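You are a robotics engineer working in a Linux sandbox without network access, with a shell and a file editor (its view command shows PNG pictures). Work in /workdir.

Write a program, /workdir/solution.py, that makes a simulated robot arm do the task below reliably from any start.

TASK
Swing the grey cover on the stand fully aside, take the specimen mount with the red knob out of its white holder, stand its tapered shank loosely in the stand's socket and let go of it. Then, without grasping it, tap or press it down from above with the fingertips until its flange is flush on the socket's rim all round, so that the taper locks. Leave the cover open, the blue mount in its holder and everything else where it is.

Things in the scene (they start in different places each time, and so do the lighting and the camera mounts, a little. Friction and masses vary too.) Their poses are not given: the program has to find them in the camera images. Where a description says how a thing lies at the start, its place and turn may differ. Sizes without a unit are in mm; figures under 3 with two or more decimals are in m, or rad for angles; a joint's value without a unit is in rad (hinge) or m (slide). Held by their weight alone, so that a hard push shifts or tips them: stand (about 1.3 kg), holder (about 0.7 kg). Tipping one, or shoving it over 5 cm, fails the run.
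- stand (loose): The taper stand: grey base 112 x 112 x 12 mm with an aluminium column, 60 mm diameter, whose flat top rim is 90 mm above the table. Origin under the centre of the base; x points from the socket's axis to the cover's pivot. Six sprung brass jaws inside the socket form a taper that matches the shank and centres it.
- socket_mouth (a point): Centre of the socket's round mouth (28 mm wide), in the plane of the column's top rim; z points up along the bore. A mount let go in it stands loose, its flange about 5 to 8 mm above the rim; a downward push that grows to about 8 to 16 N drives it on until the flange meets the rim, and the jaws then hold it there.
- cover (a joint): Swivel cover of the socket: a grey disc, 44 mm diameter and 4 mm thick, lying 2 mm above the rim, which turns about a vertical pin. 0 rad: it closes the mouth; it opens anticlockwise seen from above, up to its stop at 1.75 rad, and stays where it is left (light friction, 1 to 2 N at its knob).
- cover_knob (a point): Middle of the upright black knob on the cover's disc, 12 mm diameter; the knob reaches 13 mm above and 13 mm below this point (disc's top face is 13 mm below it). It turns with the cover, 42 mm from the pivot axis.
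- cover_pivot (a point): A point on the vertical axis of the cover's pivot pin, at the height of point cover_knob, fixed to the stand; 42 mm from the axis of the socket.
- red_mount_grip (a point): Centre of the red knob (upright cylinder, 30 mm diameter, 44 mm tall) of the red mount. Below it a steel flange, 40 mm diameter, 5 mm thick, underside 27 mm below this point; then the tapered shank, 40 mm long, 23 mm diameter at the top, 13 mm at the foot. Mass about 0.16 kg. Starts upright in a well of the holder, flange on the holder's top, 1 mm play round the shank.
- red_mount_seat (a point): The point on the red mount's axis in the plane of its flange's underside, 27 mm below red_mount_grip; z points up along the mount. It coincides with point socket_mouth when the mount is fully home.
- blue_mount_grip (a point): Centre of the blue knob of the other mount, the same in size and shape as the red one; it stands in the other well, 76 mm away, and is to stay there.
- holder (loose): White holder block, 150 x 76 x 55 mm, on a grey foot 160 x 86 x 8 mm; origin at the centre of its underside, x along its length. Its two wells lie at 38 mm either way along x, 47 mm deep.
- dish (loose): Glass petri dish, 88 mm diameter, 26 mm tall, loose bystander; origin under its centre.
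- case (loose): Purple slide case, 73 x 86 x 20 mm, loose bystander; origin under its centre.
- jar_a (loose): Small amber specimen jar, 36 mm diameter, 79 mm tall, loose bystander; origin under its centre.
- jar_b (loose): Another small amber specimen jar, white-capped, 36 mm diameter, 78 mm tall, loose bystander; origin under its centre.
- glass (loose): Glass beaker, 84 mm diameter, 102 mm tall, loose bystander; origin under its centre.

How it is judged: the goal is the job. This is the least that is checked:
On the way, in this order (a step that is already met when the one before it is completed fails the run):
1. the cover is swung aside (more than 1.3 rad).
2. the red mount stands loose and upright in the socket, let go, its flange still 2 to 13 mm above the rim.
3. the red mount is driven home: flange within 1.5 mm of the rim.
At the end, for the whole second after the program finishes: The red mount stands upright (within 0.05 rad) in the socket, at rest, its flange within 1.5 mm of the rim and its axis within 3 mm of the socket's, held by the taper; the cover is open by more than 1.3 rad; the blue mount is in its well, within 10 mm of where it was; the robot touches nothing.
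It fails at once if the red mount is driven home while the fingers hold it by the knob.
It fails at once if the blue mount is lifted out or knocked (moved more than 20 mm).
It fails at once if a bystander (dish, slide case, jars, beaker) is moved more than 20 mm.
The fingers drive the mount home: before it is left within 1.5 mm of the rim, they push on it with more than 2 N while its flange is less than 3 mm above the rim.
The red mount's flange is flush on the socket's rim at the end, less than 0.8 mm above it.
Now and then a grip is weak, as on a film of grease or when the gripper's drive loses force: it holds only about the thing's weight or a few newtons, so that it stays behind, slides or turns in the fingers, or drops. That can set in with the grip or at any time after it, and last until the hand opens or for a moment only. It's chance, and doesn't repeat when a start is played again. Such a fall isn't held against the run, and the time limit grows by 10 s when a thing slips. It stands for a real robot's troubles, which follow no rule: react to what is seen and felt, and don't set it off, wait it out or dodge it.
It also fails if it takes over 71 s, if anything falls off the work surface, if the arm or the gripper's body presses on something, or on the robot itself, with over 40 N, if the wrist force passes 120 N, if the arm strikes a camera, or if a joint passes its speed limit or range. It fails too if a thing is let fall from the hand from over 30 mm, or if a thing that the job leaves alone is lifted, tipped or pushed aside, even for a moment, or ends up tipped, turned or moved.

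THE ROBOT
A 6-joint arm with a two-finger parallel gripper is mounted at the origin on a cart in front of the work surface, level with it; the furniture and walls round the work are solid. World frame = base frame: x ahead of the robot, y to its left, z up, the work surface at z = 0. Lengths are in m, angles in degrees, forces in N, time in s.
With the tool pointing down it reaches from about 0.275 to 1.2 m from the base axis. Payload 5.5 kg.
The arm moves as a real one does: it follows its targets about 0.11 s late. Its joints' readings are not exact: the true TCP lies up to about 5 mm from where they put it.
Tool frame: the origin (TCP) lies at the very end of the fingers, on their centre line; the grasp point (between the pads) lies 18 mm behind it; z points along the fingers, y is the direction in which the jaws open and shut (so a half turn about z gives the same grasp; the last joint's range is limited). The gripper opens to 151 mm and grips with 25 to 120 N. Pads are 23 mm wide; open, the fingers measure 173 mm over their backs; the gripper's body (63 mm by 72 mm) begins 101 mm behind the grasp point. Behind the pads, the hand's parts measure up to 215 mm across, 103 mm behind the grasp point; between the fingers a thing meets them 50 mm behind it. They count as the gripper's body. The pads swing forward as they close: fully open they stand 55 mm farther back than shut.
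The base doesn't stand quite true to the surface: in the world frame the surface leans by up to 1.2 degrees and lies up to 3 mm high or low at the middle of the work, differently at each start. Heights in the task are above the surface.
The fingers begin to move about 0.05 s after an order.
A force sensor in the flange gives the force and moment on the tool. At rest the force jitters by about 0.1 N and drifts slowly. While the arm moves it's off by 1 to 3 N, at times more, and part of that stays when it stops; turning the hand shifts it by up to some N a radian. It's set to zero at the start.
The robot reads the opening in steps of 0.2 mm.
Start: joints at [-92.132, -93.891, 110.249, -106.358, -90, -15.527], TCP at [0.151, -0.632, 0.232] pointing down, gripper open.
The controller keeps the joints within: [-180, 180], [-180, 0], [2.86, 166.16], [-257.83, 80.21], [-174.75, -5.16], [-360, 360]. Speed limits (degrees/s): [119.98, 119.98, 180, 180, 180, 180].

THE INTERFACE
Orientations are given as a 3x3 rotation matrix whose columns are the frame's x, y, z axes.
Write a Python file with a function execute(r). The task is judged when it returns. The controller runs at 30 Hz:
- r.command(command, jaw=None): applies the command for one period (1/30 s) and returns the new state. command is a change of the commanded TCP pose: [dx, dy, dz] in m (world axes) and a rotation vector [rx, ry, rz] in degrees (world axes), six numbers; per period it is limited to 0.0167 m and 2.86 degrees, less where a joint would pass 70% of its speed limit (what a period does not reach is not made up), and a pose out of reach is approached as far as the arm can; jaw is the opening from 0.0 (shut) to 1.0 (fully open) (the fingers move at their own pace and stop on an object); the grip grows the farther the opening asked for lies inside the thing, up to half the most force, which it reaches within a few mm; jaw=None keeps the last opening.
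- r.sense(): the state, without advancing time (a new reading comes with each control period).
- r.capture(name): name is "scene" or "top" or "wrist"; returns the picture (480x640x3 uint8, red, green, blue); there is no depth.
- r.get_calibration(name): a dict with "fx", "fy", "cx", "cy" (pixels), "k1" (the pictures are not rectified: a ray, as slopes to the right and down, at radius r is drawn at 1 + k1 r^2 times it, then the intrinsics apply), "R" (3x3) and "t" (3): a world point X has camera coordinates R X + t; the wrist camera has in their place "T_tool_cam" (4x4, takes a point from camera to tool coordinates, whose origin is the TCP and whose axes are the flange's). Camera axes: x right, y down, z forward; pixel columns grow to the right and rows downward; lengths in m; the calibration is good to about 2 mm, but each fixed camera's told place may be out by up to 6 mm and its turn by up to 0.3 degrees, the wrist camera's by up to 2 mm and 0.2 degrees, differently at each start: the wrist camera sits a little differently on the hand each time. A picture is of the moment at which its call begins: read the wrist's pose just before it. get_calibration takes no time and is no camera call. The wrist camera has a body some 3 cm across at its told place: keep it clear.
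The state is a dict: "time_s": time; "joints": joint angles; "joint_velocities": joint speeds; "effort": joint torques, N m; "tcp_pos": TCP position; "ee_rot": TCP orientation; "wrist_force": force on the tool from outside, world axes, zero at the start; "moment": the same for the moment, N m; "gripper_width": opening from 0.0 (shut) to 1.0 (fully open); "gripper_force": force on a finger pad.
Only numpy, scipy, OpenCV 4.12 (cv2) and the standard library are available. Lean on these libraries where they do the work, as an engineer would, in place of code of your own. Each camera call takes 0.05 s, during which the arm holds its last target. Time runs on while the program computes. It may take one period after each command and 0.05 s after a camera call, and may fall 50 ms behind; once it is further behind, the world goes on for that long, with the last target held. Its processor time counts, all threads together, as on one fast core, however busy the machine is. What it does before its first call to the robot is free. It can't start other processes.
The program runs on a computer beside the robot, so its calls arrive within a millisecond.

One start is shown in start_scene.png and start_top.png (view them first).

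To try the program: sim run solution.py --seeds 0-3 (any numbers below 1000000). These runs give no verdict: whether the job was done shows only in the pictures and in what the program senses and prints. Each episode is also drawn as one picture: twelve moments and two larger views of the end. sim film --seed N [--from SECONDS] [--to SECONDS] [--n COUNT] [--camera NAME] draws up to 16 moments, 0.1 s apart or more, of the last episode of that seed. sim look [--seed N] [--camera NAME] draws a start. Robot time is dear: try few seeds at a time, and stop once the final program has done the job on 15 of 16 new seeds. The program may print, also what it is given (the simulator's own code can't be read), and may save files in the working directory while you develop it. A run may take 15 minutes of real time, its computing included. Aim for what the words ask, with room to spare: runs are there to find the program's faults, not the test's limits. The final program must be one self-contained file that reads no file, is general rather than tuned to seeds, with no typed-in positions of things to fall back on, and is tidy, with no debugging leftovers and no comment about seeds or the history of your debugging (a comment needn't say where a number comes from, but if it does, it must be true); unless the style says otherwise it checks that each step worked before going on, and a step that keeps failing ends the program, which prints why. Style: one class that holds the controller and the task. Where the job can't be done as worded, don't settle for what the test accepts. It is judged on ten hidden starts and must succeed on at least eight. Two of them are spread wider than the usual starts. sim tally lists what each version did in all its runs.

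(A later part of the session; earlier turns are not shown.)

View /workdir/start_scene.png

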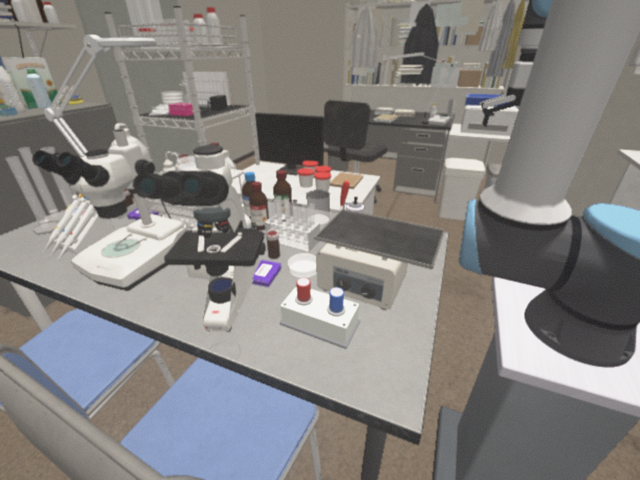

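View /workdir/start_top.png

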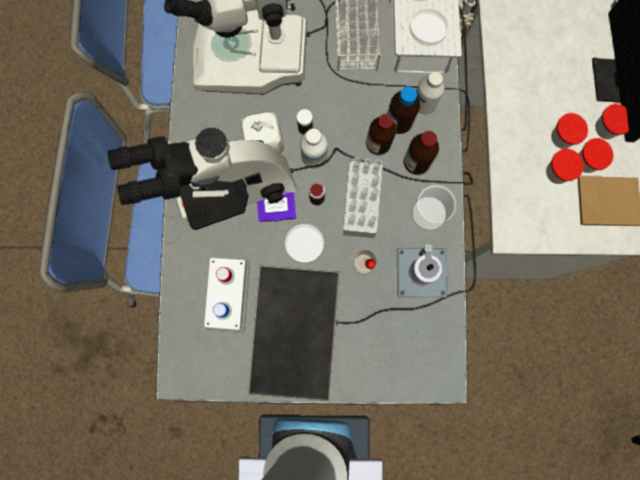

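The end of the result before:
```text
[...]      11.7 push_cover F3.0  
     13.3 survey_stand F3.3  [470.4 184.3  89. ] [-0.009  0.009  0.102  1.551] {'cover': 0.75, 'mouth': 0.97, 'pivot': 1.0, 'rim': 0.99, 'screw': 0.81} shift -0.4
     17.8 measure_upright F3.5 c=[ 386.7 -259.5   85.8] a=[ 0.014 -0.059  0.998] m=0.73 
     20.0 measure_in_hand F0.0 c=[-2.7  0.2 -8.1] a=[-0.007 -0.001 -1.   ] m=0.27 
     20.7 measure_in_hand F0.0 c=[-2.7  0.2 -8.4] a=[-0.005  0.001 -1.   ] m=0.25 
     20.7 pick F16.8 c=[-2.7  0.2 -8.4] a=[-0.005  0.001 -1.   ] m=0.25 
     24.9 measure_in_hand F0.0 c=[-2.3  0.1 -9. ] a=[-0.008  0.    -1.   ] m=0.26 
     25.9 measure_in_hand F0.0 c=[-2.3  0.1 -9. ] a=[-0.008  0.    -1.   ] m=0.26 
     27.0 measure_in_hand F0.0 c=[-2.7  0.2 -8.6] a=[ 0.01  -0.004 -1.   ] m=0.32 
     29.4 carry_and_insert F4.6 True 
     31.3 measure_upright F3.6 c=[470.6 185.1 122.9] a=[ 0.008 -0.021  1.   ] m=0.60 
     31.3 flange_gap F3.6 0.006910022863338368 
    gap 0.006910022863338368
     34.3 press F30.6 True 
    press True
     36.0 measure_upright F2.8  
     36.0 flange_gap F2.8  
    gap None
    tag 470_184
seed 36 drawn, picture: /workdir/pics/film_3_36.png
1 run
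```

View /workdir/pics/film_3_36.png

```bash
cd /workdir; cat > an.py <<'E'
import pickle,sys,numpy as np,cv2
L,V,q=pickle.load(open(f'd/run_{sys.argv[1]}.pk','rb'))
if len(sys.argv)>2:
  for a in sys.argv[2:]:
    t0,t1,k=map(float,a.split(':'))
    for l in [l for l in L if t0<=l[0]<=t1][::int(k)]: print(f"{l[0]:.2f}",*[f"{x*1e3:.1f}" for x in l[1:4]],'|',f"{l[6]*1e3:.1f}",'F',*[f"{x:.1f}" for x in l[7:10]],'w',f"{l[10]:.1f} {l[11]:.1f}",l[-1])
    print()
ims=[]
for ph,t,_,v in V:
    if ph=='top': continue
    im=cv2.resize(v.image[40:360,160:480,::-1],None,fx=1.5,fy=1.5,interpolation=cv2.INTER_CUBIC);cv2.putText(im,f"{t:.1f} {ph}",(5,18),0,.6,(0,255,0),2);ims.append(im)
while len(ims)%4: ims.append(ims[0]*0)
cv2.imwrite('m.png',np.vstack([np.hstack(ims[i:i+4]) for i in range(0,len(ims),4)]))
E
python3 an.py 470_184 7.5:11.3:3 18.8:20.8:2 26:28.6:2 31.8:34:2
```

View /workdir/m.png

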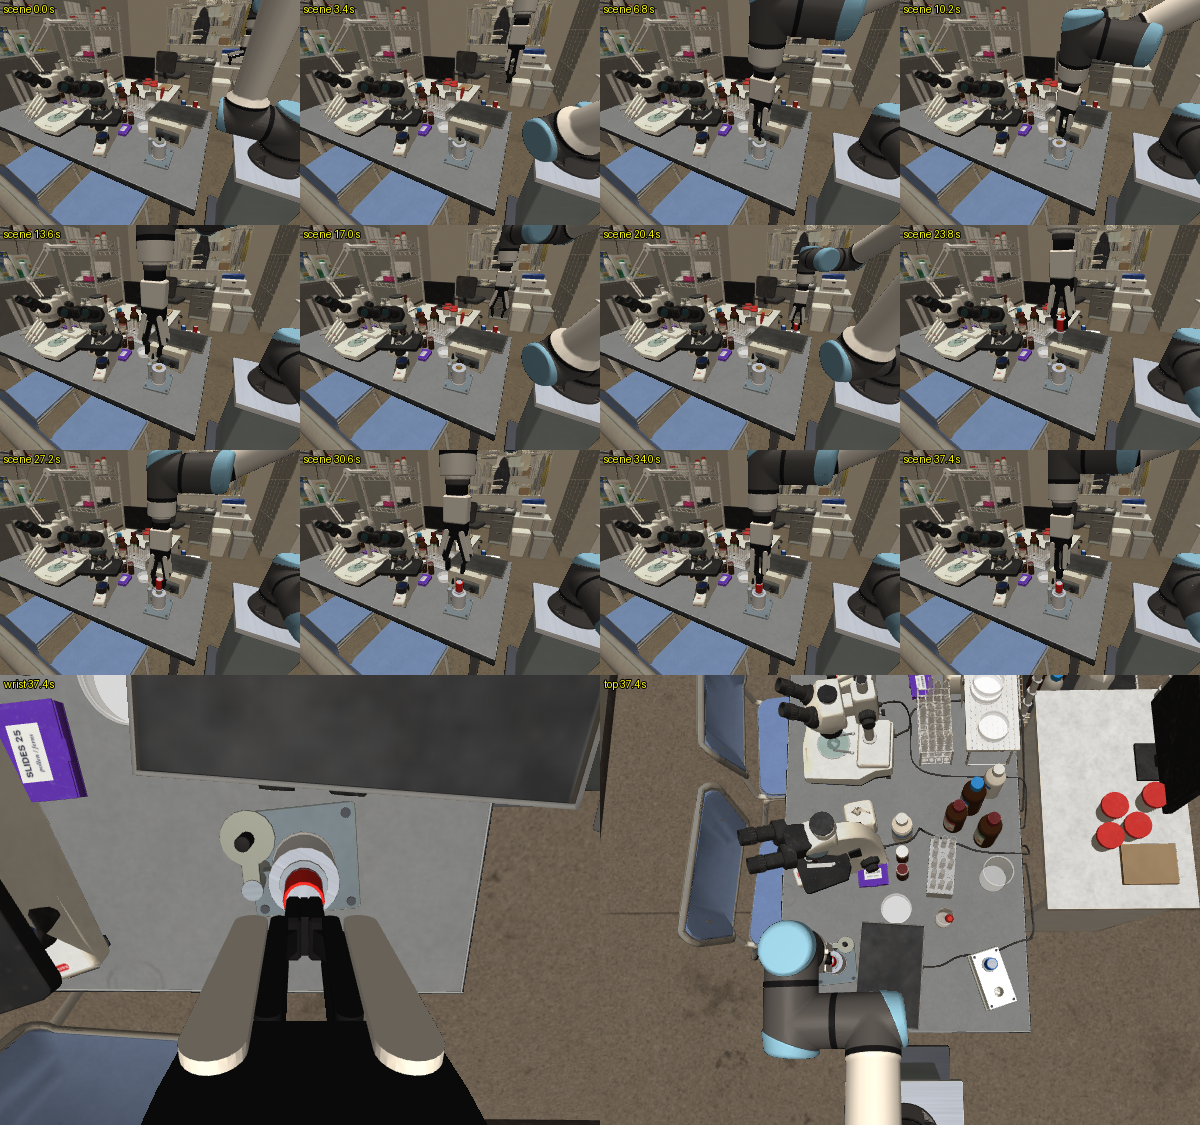

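```text
7.51 470.0 200.0 112.5 | 108.1 F 1.6 -0.5 0.8 w 0.0 0.0 push_cover
7.61 469.9 199.9 108.6 | 107.8 F 0.9 -0.2 0.8 w 0.0 0.0 push_cover
7.71 469.9 199.1 107.8 | 107.8 F 1.1 -0.0 1.6 w 0.0 0.0 push_cover
7.81 470.0 197.0 107.7 | 107.8 F 0.9 -0.0 1.7 w 0.0 0.0 push_cover
7.91 470.0 194.9 107.8 | 107.8 F 0.9 0.8 1.3 w -0.0 0.6 push_cover
8.01 470.4 192.8 107.8 | 107.8 F -0.1 1.3 1.6 w 0.0 0.7 push_cover
8.11 471.2 189.8 107.7 | 107.8 F -0.2 0.6 1.5 w 0.0 0.6 push_cover
8.21 472.4 186.6 107.7 | 107.8 F -0.3 0.9 1.3 w 0.0 0.6 push_cover
8.31 473.8 183.5 107.7 | 107.8 F 0.4 0.8 1.5 w -0.0 0.6 push_cover
8.41 475.6 180.5 107.7 | 107.8 F 0.6 0.1 1.4 w -0.0 0.6 push_cover
8.51 477.5 177.7 107.7 | 107.8 F 0.3 0.9 1.2 w -0.0 0.6 push_cover
8.61 479.7 175.1 107.7 | 107.8 F 0.2 1.2 1.7 w -0.0 0.6 push_cover
8.71 482.1 172.6 107.7 | 107.8 F -0.3 1.2 1.3 w -0.0 0.6 push_cover
8.81 484.7 170.4 107.7 | 107.8 F -0.1 1.3 1.9 w -0.0 0.6 push_cover
8.91 486.2 169.1 107.7 | 107.8 F 0.3 0.5 1.4 w -0.0 0.5 push_cover
9.01 486.5 169.4 107.7 | 107.8 F 0.9 -1.0 1.0 w -0.0 0.0 push_cover
9.11 486.6 172.6 107.8 | 107.8 F 0.6 0.3 1.2 w -0.0 0.0 push_cover
9.21 485.2 174.4 107.8 | 107.8 F 1.7 -0.4 1.7 w -0.0 0.0 push_cover
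9.31 478.4 174.2 107.8 | 107.8 F 1.2 -0.7 1.2 w -0.0 0.0 push_cover
9.41 469.6 173.7 107.8 | 107.8 F 0.1 -0.7 1.7 w -0.0 0.0 push_cover
9.51 465.0 173.1 107.7 | 107.8 F 0.1 0.5 1.2 w -0.0 0.0 push_cover
9.61 464.2 169.9 107.8 | 107.8 F 1.2 0.4 1.2 w -0.0 0.0 push_cover
9.71 464.2 163.6 107.8 | 107.8 F 0.9 -0.4 1.4 w -0.0 0.0 push_cover
9.81 464.1 156.7 107.8 | 107.8 F 0.7 -0.5 1.7 w -0.0 0.0 push_cover
9.91 464.1 152.4 107.8 | 107.8 F 0.3 -1.2 0.9 w -0.0 0.0 push_cover
10.01 465.0 151.4 107.8 | 107.8 F 0.1 -0.4 1.3 w -0.0 0.0 push_cover
10.11 467.1 151.3 107.8 | 107.8 F 0.8 -0.5 1.4 w -0.0 0.0 push_cover
10.21 469.3 151.3 107.8 | 107.8 F 1.0 -0.4 1.3 w -0.0 0.0 push_cover
10.31 471.2 150.5 107.8 | 107.8 F 0.1 -0.1 1.7 w -0.0 0.2 push_cover
10.41 473.9 148.9 107.7 | 107.7 F -1.0 -0.6 2.4 w -0.0 0.9 push_cover
10.51 476.9 147.3 107.6 | 107.7 F -1.6 -1.1 2.1 w -0.0 1.0 push_cover
10.61 480.1 145.9 107.6 | 107.7 F -1.2 -1.3 2.1 w -0.0 1.0 push_cover
10.71 483.5 144.9 107.5 | 107.7 F -1.0 -0.7 2.1 w -0.0 0.9 push_cover
10.81 486.8 144.1 107.5 | 107.6 F -1.0 -1.1 1.7 w -0.0 0.8 push_cover
10.91 490.3 143.7 107.5 | 107.6 F -0.9 -1.4 1.3 w -0.0 0.8 push_cover
11.01 493.8 143.4 107.5 | 107.6 F -1.5 -1.6 1.5 w -0.0 0.8 push_cover
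11.11 497.1 143.5 107.5 | 107.6 F -0.4 -1.2 1.8 w -0.0 0.7 push_cover
11.21 498.4 143.6 107.4 | 107.6 F -0.8 -1.3 1.8 w -0.0 0.6 push_cover

18.80 386.7 -259.5 93.4 | 85.8 F 0.2 -0.6 -0.4 w 46.0 0.0 pick
18.87 386.7 -259.5 88.4 | 81.3 F 0.5 -0.5 0.0 w 46.0 0.0 pick
18.93 386.7 -259.5 83.8 | 77.5 F 0.1 -0.4 0.1 w 46.0 0.0 pick
19.00 386.7 -259.5 79.6 | 74.5 F -0.1 -0.3 -0.2 w 46.0 0.0 pick
19.07 386.6 -259.4 76.2 | 72.5 F 0.3 -0.6 -0.6 w 46.0 0.0 pick
19.13 386.6 -259.4 73.7 | 71.8 F 0.0 -0.4 -0.9 w 46.0 0.0 pick
19.20 386.6 -259.4 72.3 | 71.8 F -0.4 -0.1 -0.6 w 46.0 0.0 pick
19.27 386.6 -259.4 71.9 | 71.8 F -0.2 -0.2 -0.2 w 46.0 0.0 pick
19.33 386.7 -259.5 71.8 | 71.8 F -0.1 -0.2 0.0 w 46.0 0.0 pick
19.40 386.7 -259.5 71.8 | 71.8 F -0.1 -0.4 0.1 w 42.9 0.0 pick
19.47 386.7 -259.5 71.8 | 71.8 F 0.3 -0.3 0.1 w 38.9 0.0 pick
19.53 386.7 -259.5 71.8 | 71.8 F 0.0 -0.2 -0.1 w 35.0 0.0 pick
19.60 386.7 -259.5 71.8 | 71.8 F 0.1 -0.4 0.1 w 31.0 0.0 pick
19.67 386.9 -259.8 72.2 | 71.8 F -1.7 2.6 13.5 w 28.1 51.4 pick
19.73 387.0 -259.9 72.3 | 71.8 F -0.3 0.7 7.4 w 27.7 59.2 pick
19.80 387.0 -259.9 72.3 | 71.8 F -0.5 0.6 7.4 w 27.7 59.2 pick
19.87 387.0 -259.9 72.2 | 71.8 F 0.6 -0.5 4.6 w 27.7 59.9 pick
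19.93 387.0 -259.9 72.2 | 71.8 F 0.5 -0.5 4.7 w 27.7 59.9 pick
20.05 386.9 -259.8 72.2 | 73.0 F 0.6 -0.8 1.9 w 28.1 46.9 pick
20.12 386.6 -259.5 72.6 | 76.2 F 0.0 -0.1 -2.5 w 28.1 44.9 pick
20.18 386.5 -259.2 74.6 | 80.6 F -0.3 0.1 -2.6 w 28.1 44.7 pick
20.25 386.5 -259.2 78.3 | 85.6 F 0.0 -0.1 -2.2 w 28.1 44.7 pick
20.32 386.5 -259.3 82.8 | 90.3 F 0.5 0.1 -1.8 w 28.1 44.7 pick
20.38 386.6 -259.4 87.6 | 94.2 F -0.1 -0.2 -2.0 w 28.1 44.7 pick
20.45 386.7 -259.5 91.9 | 96.5 F -0.6 -0.7 -1.3 w 28.1 44.7 pick
20.52 386.7 -259.5 95.0 | 96.8 F 0.0 -0.4 -0.8 w 28.1 44.7 pick
20.58 386.7 -259.6 96.4 | 96.8 F 0.1 -0.2 -1.3 w 28.1 44.7 pick
20.65 386.7 -259.5 96.7 | 96.8 F 0.1 -0.0 -1.9 w 28.1 44.7 pick
20.77 386.6 -259.4 96.8 | 99.9 F 0.0 -0.4 -2.9 w 28.1 44.7 carry_and_insert

26.00 471.1 182.7 157.0 | 156.4 F 0.1 0.1 0.3 w 28.1 44.7 carry_and_insert
26.07 471.2 182.7 156.7 | 154.8 F -0.0 0.2 0.4 w 28.1 44.7 carry_and_insert
26.13 471.2 182.7 155.6 | 152.4 F 0.1 -0.1 0.7 w 28.1 44.7 carry_and_insert
26.20 471.2 182.7 153.6 | 149.3 F 0.2 -0.1 0.2 w 28.1 44.7 carry_and_insert
26.27 471.2 182.6 150.9 | 145.8 F -0.1 0.2 0.5 w 28.1 44.7 carry_and_insert
26.33 471.1 182.6 147.6 | 142.0 F -0.1 0.3 0.8 w 28.1 44.7 carry_and_insert
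26.40 471.1 182.6 144.0 | 138.1 F 1.1 -0.5 0.3 w 28.1 44.7 carry_and_insert
26.47 471.0 182.5 140.1 | 134.2 F 0.8 -0.2 0.3 w 28.1 44.7 carry_and_insert
26.53 470.9 182.5 136.3 | 130.7 F 0.4 -0.1 0.1 w 28.1 44.7 carry_and_insert
26.60 470.9 182.5 132.6 | 127.6 F 0.6 0.0 0.3 w 28.1 44.7 carry_and_insert
26.67 470.8 182.5 129.3 | 125.2 F 0.1 0.7 0.4 w 28.1 44.8 carry_and_insert
26.73 470.8 182.5 126.6 | 123.6 F -0.1 0.9 0.3 w 28.1 44.7 carry_and_insert
26.80 470.7 182.4 124.5 | 123.0 F -0.5 0.3 0.0 w 28.1 44.7 carry_and_insert
26.87 470.7 182.4 123.4 | 123.0 F -0.3 0.7 -0.1 w 28.1 44.7 carry_and_insert
26.93 470.7 182.4 123.1 | 123.0 F -0.2 0.7 0.5 w 28.1 44.7 carry_and_insert
27.05 470.8 182.4 123.0 | 122.9 F -0.3 0.7 0.7 w 28.1 44.7 carry_and_insert
27.12 470.8 182.5 123.0 | 122.7 F -0.5 0.6 0.7 w 28.1 44.7 carry_and_insert
27.18 470.8 182.4 122.8 | 122.2 F -0.3 0.6 1.1 w 28.1 44.7 carry_and_insert
27.25 470.8 182.4 122.4 | 121.7 F -0.4 0.5 0.9 w 28.1 44.7 carry_and_insert
27.32 470.8 182.4 122.0 | 121.1 F -0.5 0.4 0.5 w 28.1 44.7 carry_and_insert
27.38 470.8 182.3 121.4 | 120.3 F -0.4 0.4 0.3 w 28.1 44.7 carry_and_insert
27.45 470.8 182.3 120.7 | 119.6 F -0.4 0.3 0.3 w 28.1 44.7 carry_and_insert
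27.52 470.8 182.2 120.0 | 118.8 F -0.5 0.5 0.8 w 28.1 44.7 carry_and_insert
27.58 470.8 182.2 119.2 | 118.0 F -0.7 0.4 0.4 w 28.1 44.7 carry_and_insert
27.65 470.8 182.1 118.4 | 117.3 F -0.4 0.4 0.4 w 28.1 44.7 carry_and_insert
27.72 470.8 182.1 117.7 | 116.6 F -0.3 0.8 0.4 w 28.1 44.7 carry_and_insert
27.78 470.8 182.0 117.0 | 116.0 F -0.5 0.5 0.4 w 28.1 44.7 carry_and_insert
27.85 470.7 182.0 116.3 | 115.5 F -0.8 0.4 0.5 w 28.3 44.7 carry_and_insert
27.92 470.7 181.9 115.8 | 115.2 F -1.1 1.0 0.6 w 28.3 44.7 carry_and_insert
27.98 470.7 181.9 115.3 | 115.0 F -1.5 0.8 0.8 w 28.3 44.7 carry_and_insert
28.05 470.7 181.9 115.1 | 115.0 F -1.6 1.0 1.1 w 28.3 44.7 carry_and_insert
28.12 470.7 181.9 114.9 | 115.0 F -1.6 0.8 1.1 w 28.3 44.7 carry_and_insert
28.18 470.7 181.9 114.9 | 115.0 F -1.6 0.9 1.2 w 28.3 44.7 carry_and_insert
28.25 470.7 181.9 114.9 | 115.0 F -1.5 1.0 1.3 w 27.7 63.8 carry_and_insert
28.32 470.7 181.9 114.9 | 115.0 F -1.5 0.8 0.2 w 28.5 34.2 carry_and_insert
28.38 470.7 181.9 114.9 | 115.0 F -0.0 0.2 1.1 w 30.3 0.1 carry_and_insert
28.45 470.9 181.8 115.1 | 115.0 F 0.2 -0.1 1.8 w 32.1 0.0 carry_and_insert
28.52 471.0 181.8 115.1 | 115.0 F 0.0 0.1 1.7 w 38.7 0.0 carry_and_insert
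28.58 471.0 181.8 115.1 | 115.0 F 0.1 0.1 1.7 w 45.8 0.0 carry_and_insert

31.82 471.1 184.8 164.3 | 161.0 F 0.1 0.3 2.2 w 0.0 0.0 press
31.88 471.1 184.8 162.3 | 157.4 F 0.6 0.1 1.8 w 0.0 0.0 press
31.95 471.1 184.7 159.3 | 153.8 F 0.6 0.2 2.4 w 0.0 0.0 press
32.02 470.9 184.7 155.7 | 151.0 F 0.3 0.3 1.0 w 0.0 0.0 press
32.08 470.8 184.7 152.6 | 149.9 F 0.2 -0.1 1.1 w 0.0 0.0 press
32.15 470.7 184.6 150.7 | 149.9 F 0.1 -0.1 1.3 w -0.0 0.0 press
32.22 470.7 184.6 150.0 | 149.9 F 0.0 0.2 1.9 w 0.0 0.0 press
32.28 470.8 184.6 149.9 | 149.9 F 0.1 0.1 2.1 w -0.0 0.0 press
32.35 470.8 184.6 149.9 | 149.9 F 0.0 0.1 2.0 w 0.0 0.0 press
32.42 470.8 184.6 149.9 | 149.6 F -0.1 0.1 -0.1 w 0.0 0.0 press
32.48 470.8 184.6 149.8 | 149.1 F -0.1 -0.1 0.2 w -0.0 0.0 press
32.55 470.8 184.6 149.4 | 148.6 F -0.1 -0.1 -0.2 w 0.0 0.0 press
32.62 470.8 184.6 148.9 | 148.0 F 0.2 -0.0 -0.5 w 0.0 0.0 press
32.68 470.8 184.6 148.3 | 147.5 F -0.0 -0.1 0.8 w 0.0 0.6 press
32.75 470.9 184.6 147.9 | 147.0 F 0.2 -0.2 1.2 w 0.0 0.8 press
32.82 470.9 184.6 147.4 | 146.4 F -0.5 -0.3 1.5 w 0.0 1.0 press
32.88 470.9 184.6 146.9 | 145.9 F -0.6 -0.4 2.1 w 0.0 1.3 press
32.95 471.0 184.6 146.4 | 145.4 F -0.7 -0.5 2.4 w 0.0 1.5 press
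33.02 471.0 184.6 145.9 | 144.8 F -0.5 -0.5 2.9 w 0.0 1.7 press
33.08 471.0 184.6 145.4 | 144.3 F -0.8 -0.1 3.7 w 0.0 2.0 press
33.15 471.0 184.6 144.9 | 143.8 F -0.4 -0.1 4.3 w 0.0 2.2 press
33.22 471.0 184.6 144.4 | 143.2 F -0.5 -0.0 5.0 w 0.0 2.5 press
33.28 471.1 184.6 143.9 | 142.7 F -0.8 -0.3 5.0 w 0.0 2.7 press
33.35 471.1 184.6 143.4 | 142.2 F -1.1 -0.4 5.7 w 0.0 3.0 press
33.42 471.1 184.6 142.9 | 141.6 F -1.4 -0.5 6.8 w 0.0 3.4 press
33.48 471.3 184.6 142.7 | 141.2 F -6.7 -0.4 19.5 w 0.0 9.8 press
33.55 471.5 184.6 142.6 | 141.1 F -9.7 -0.9 25.8 w 0.0 13.1 press
33.62 471.7 184.6 142.6 | 141.1 F -10.9 -0.9 28.2 w 0.0 14.2 press
33.68 471.7 184.6 142.6 | 141.2 F -8.4 -0.7 24.9 w 0.0 12.6 press
33.75 471.8 184.6 142.6 | 141.1 F -8.8 -0.6 25.1 w 0.0 12.7 press
33.82 471.8 184.6 142.6 | 141.3 F -8.8 -0.6 25.4 w 0.0 12.9 press
33.88 471.7 184.6 142.7 | 142.9 F -6.0 -0.5 18.0 w 0.0 9.2 press
33.95 471.2 184.6 143.1 | 145.7 F 0.3 0.0 -0.9 w 0.0 0.1 press
```

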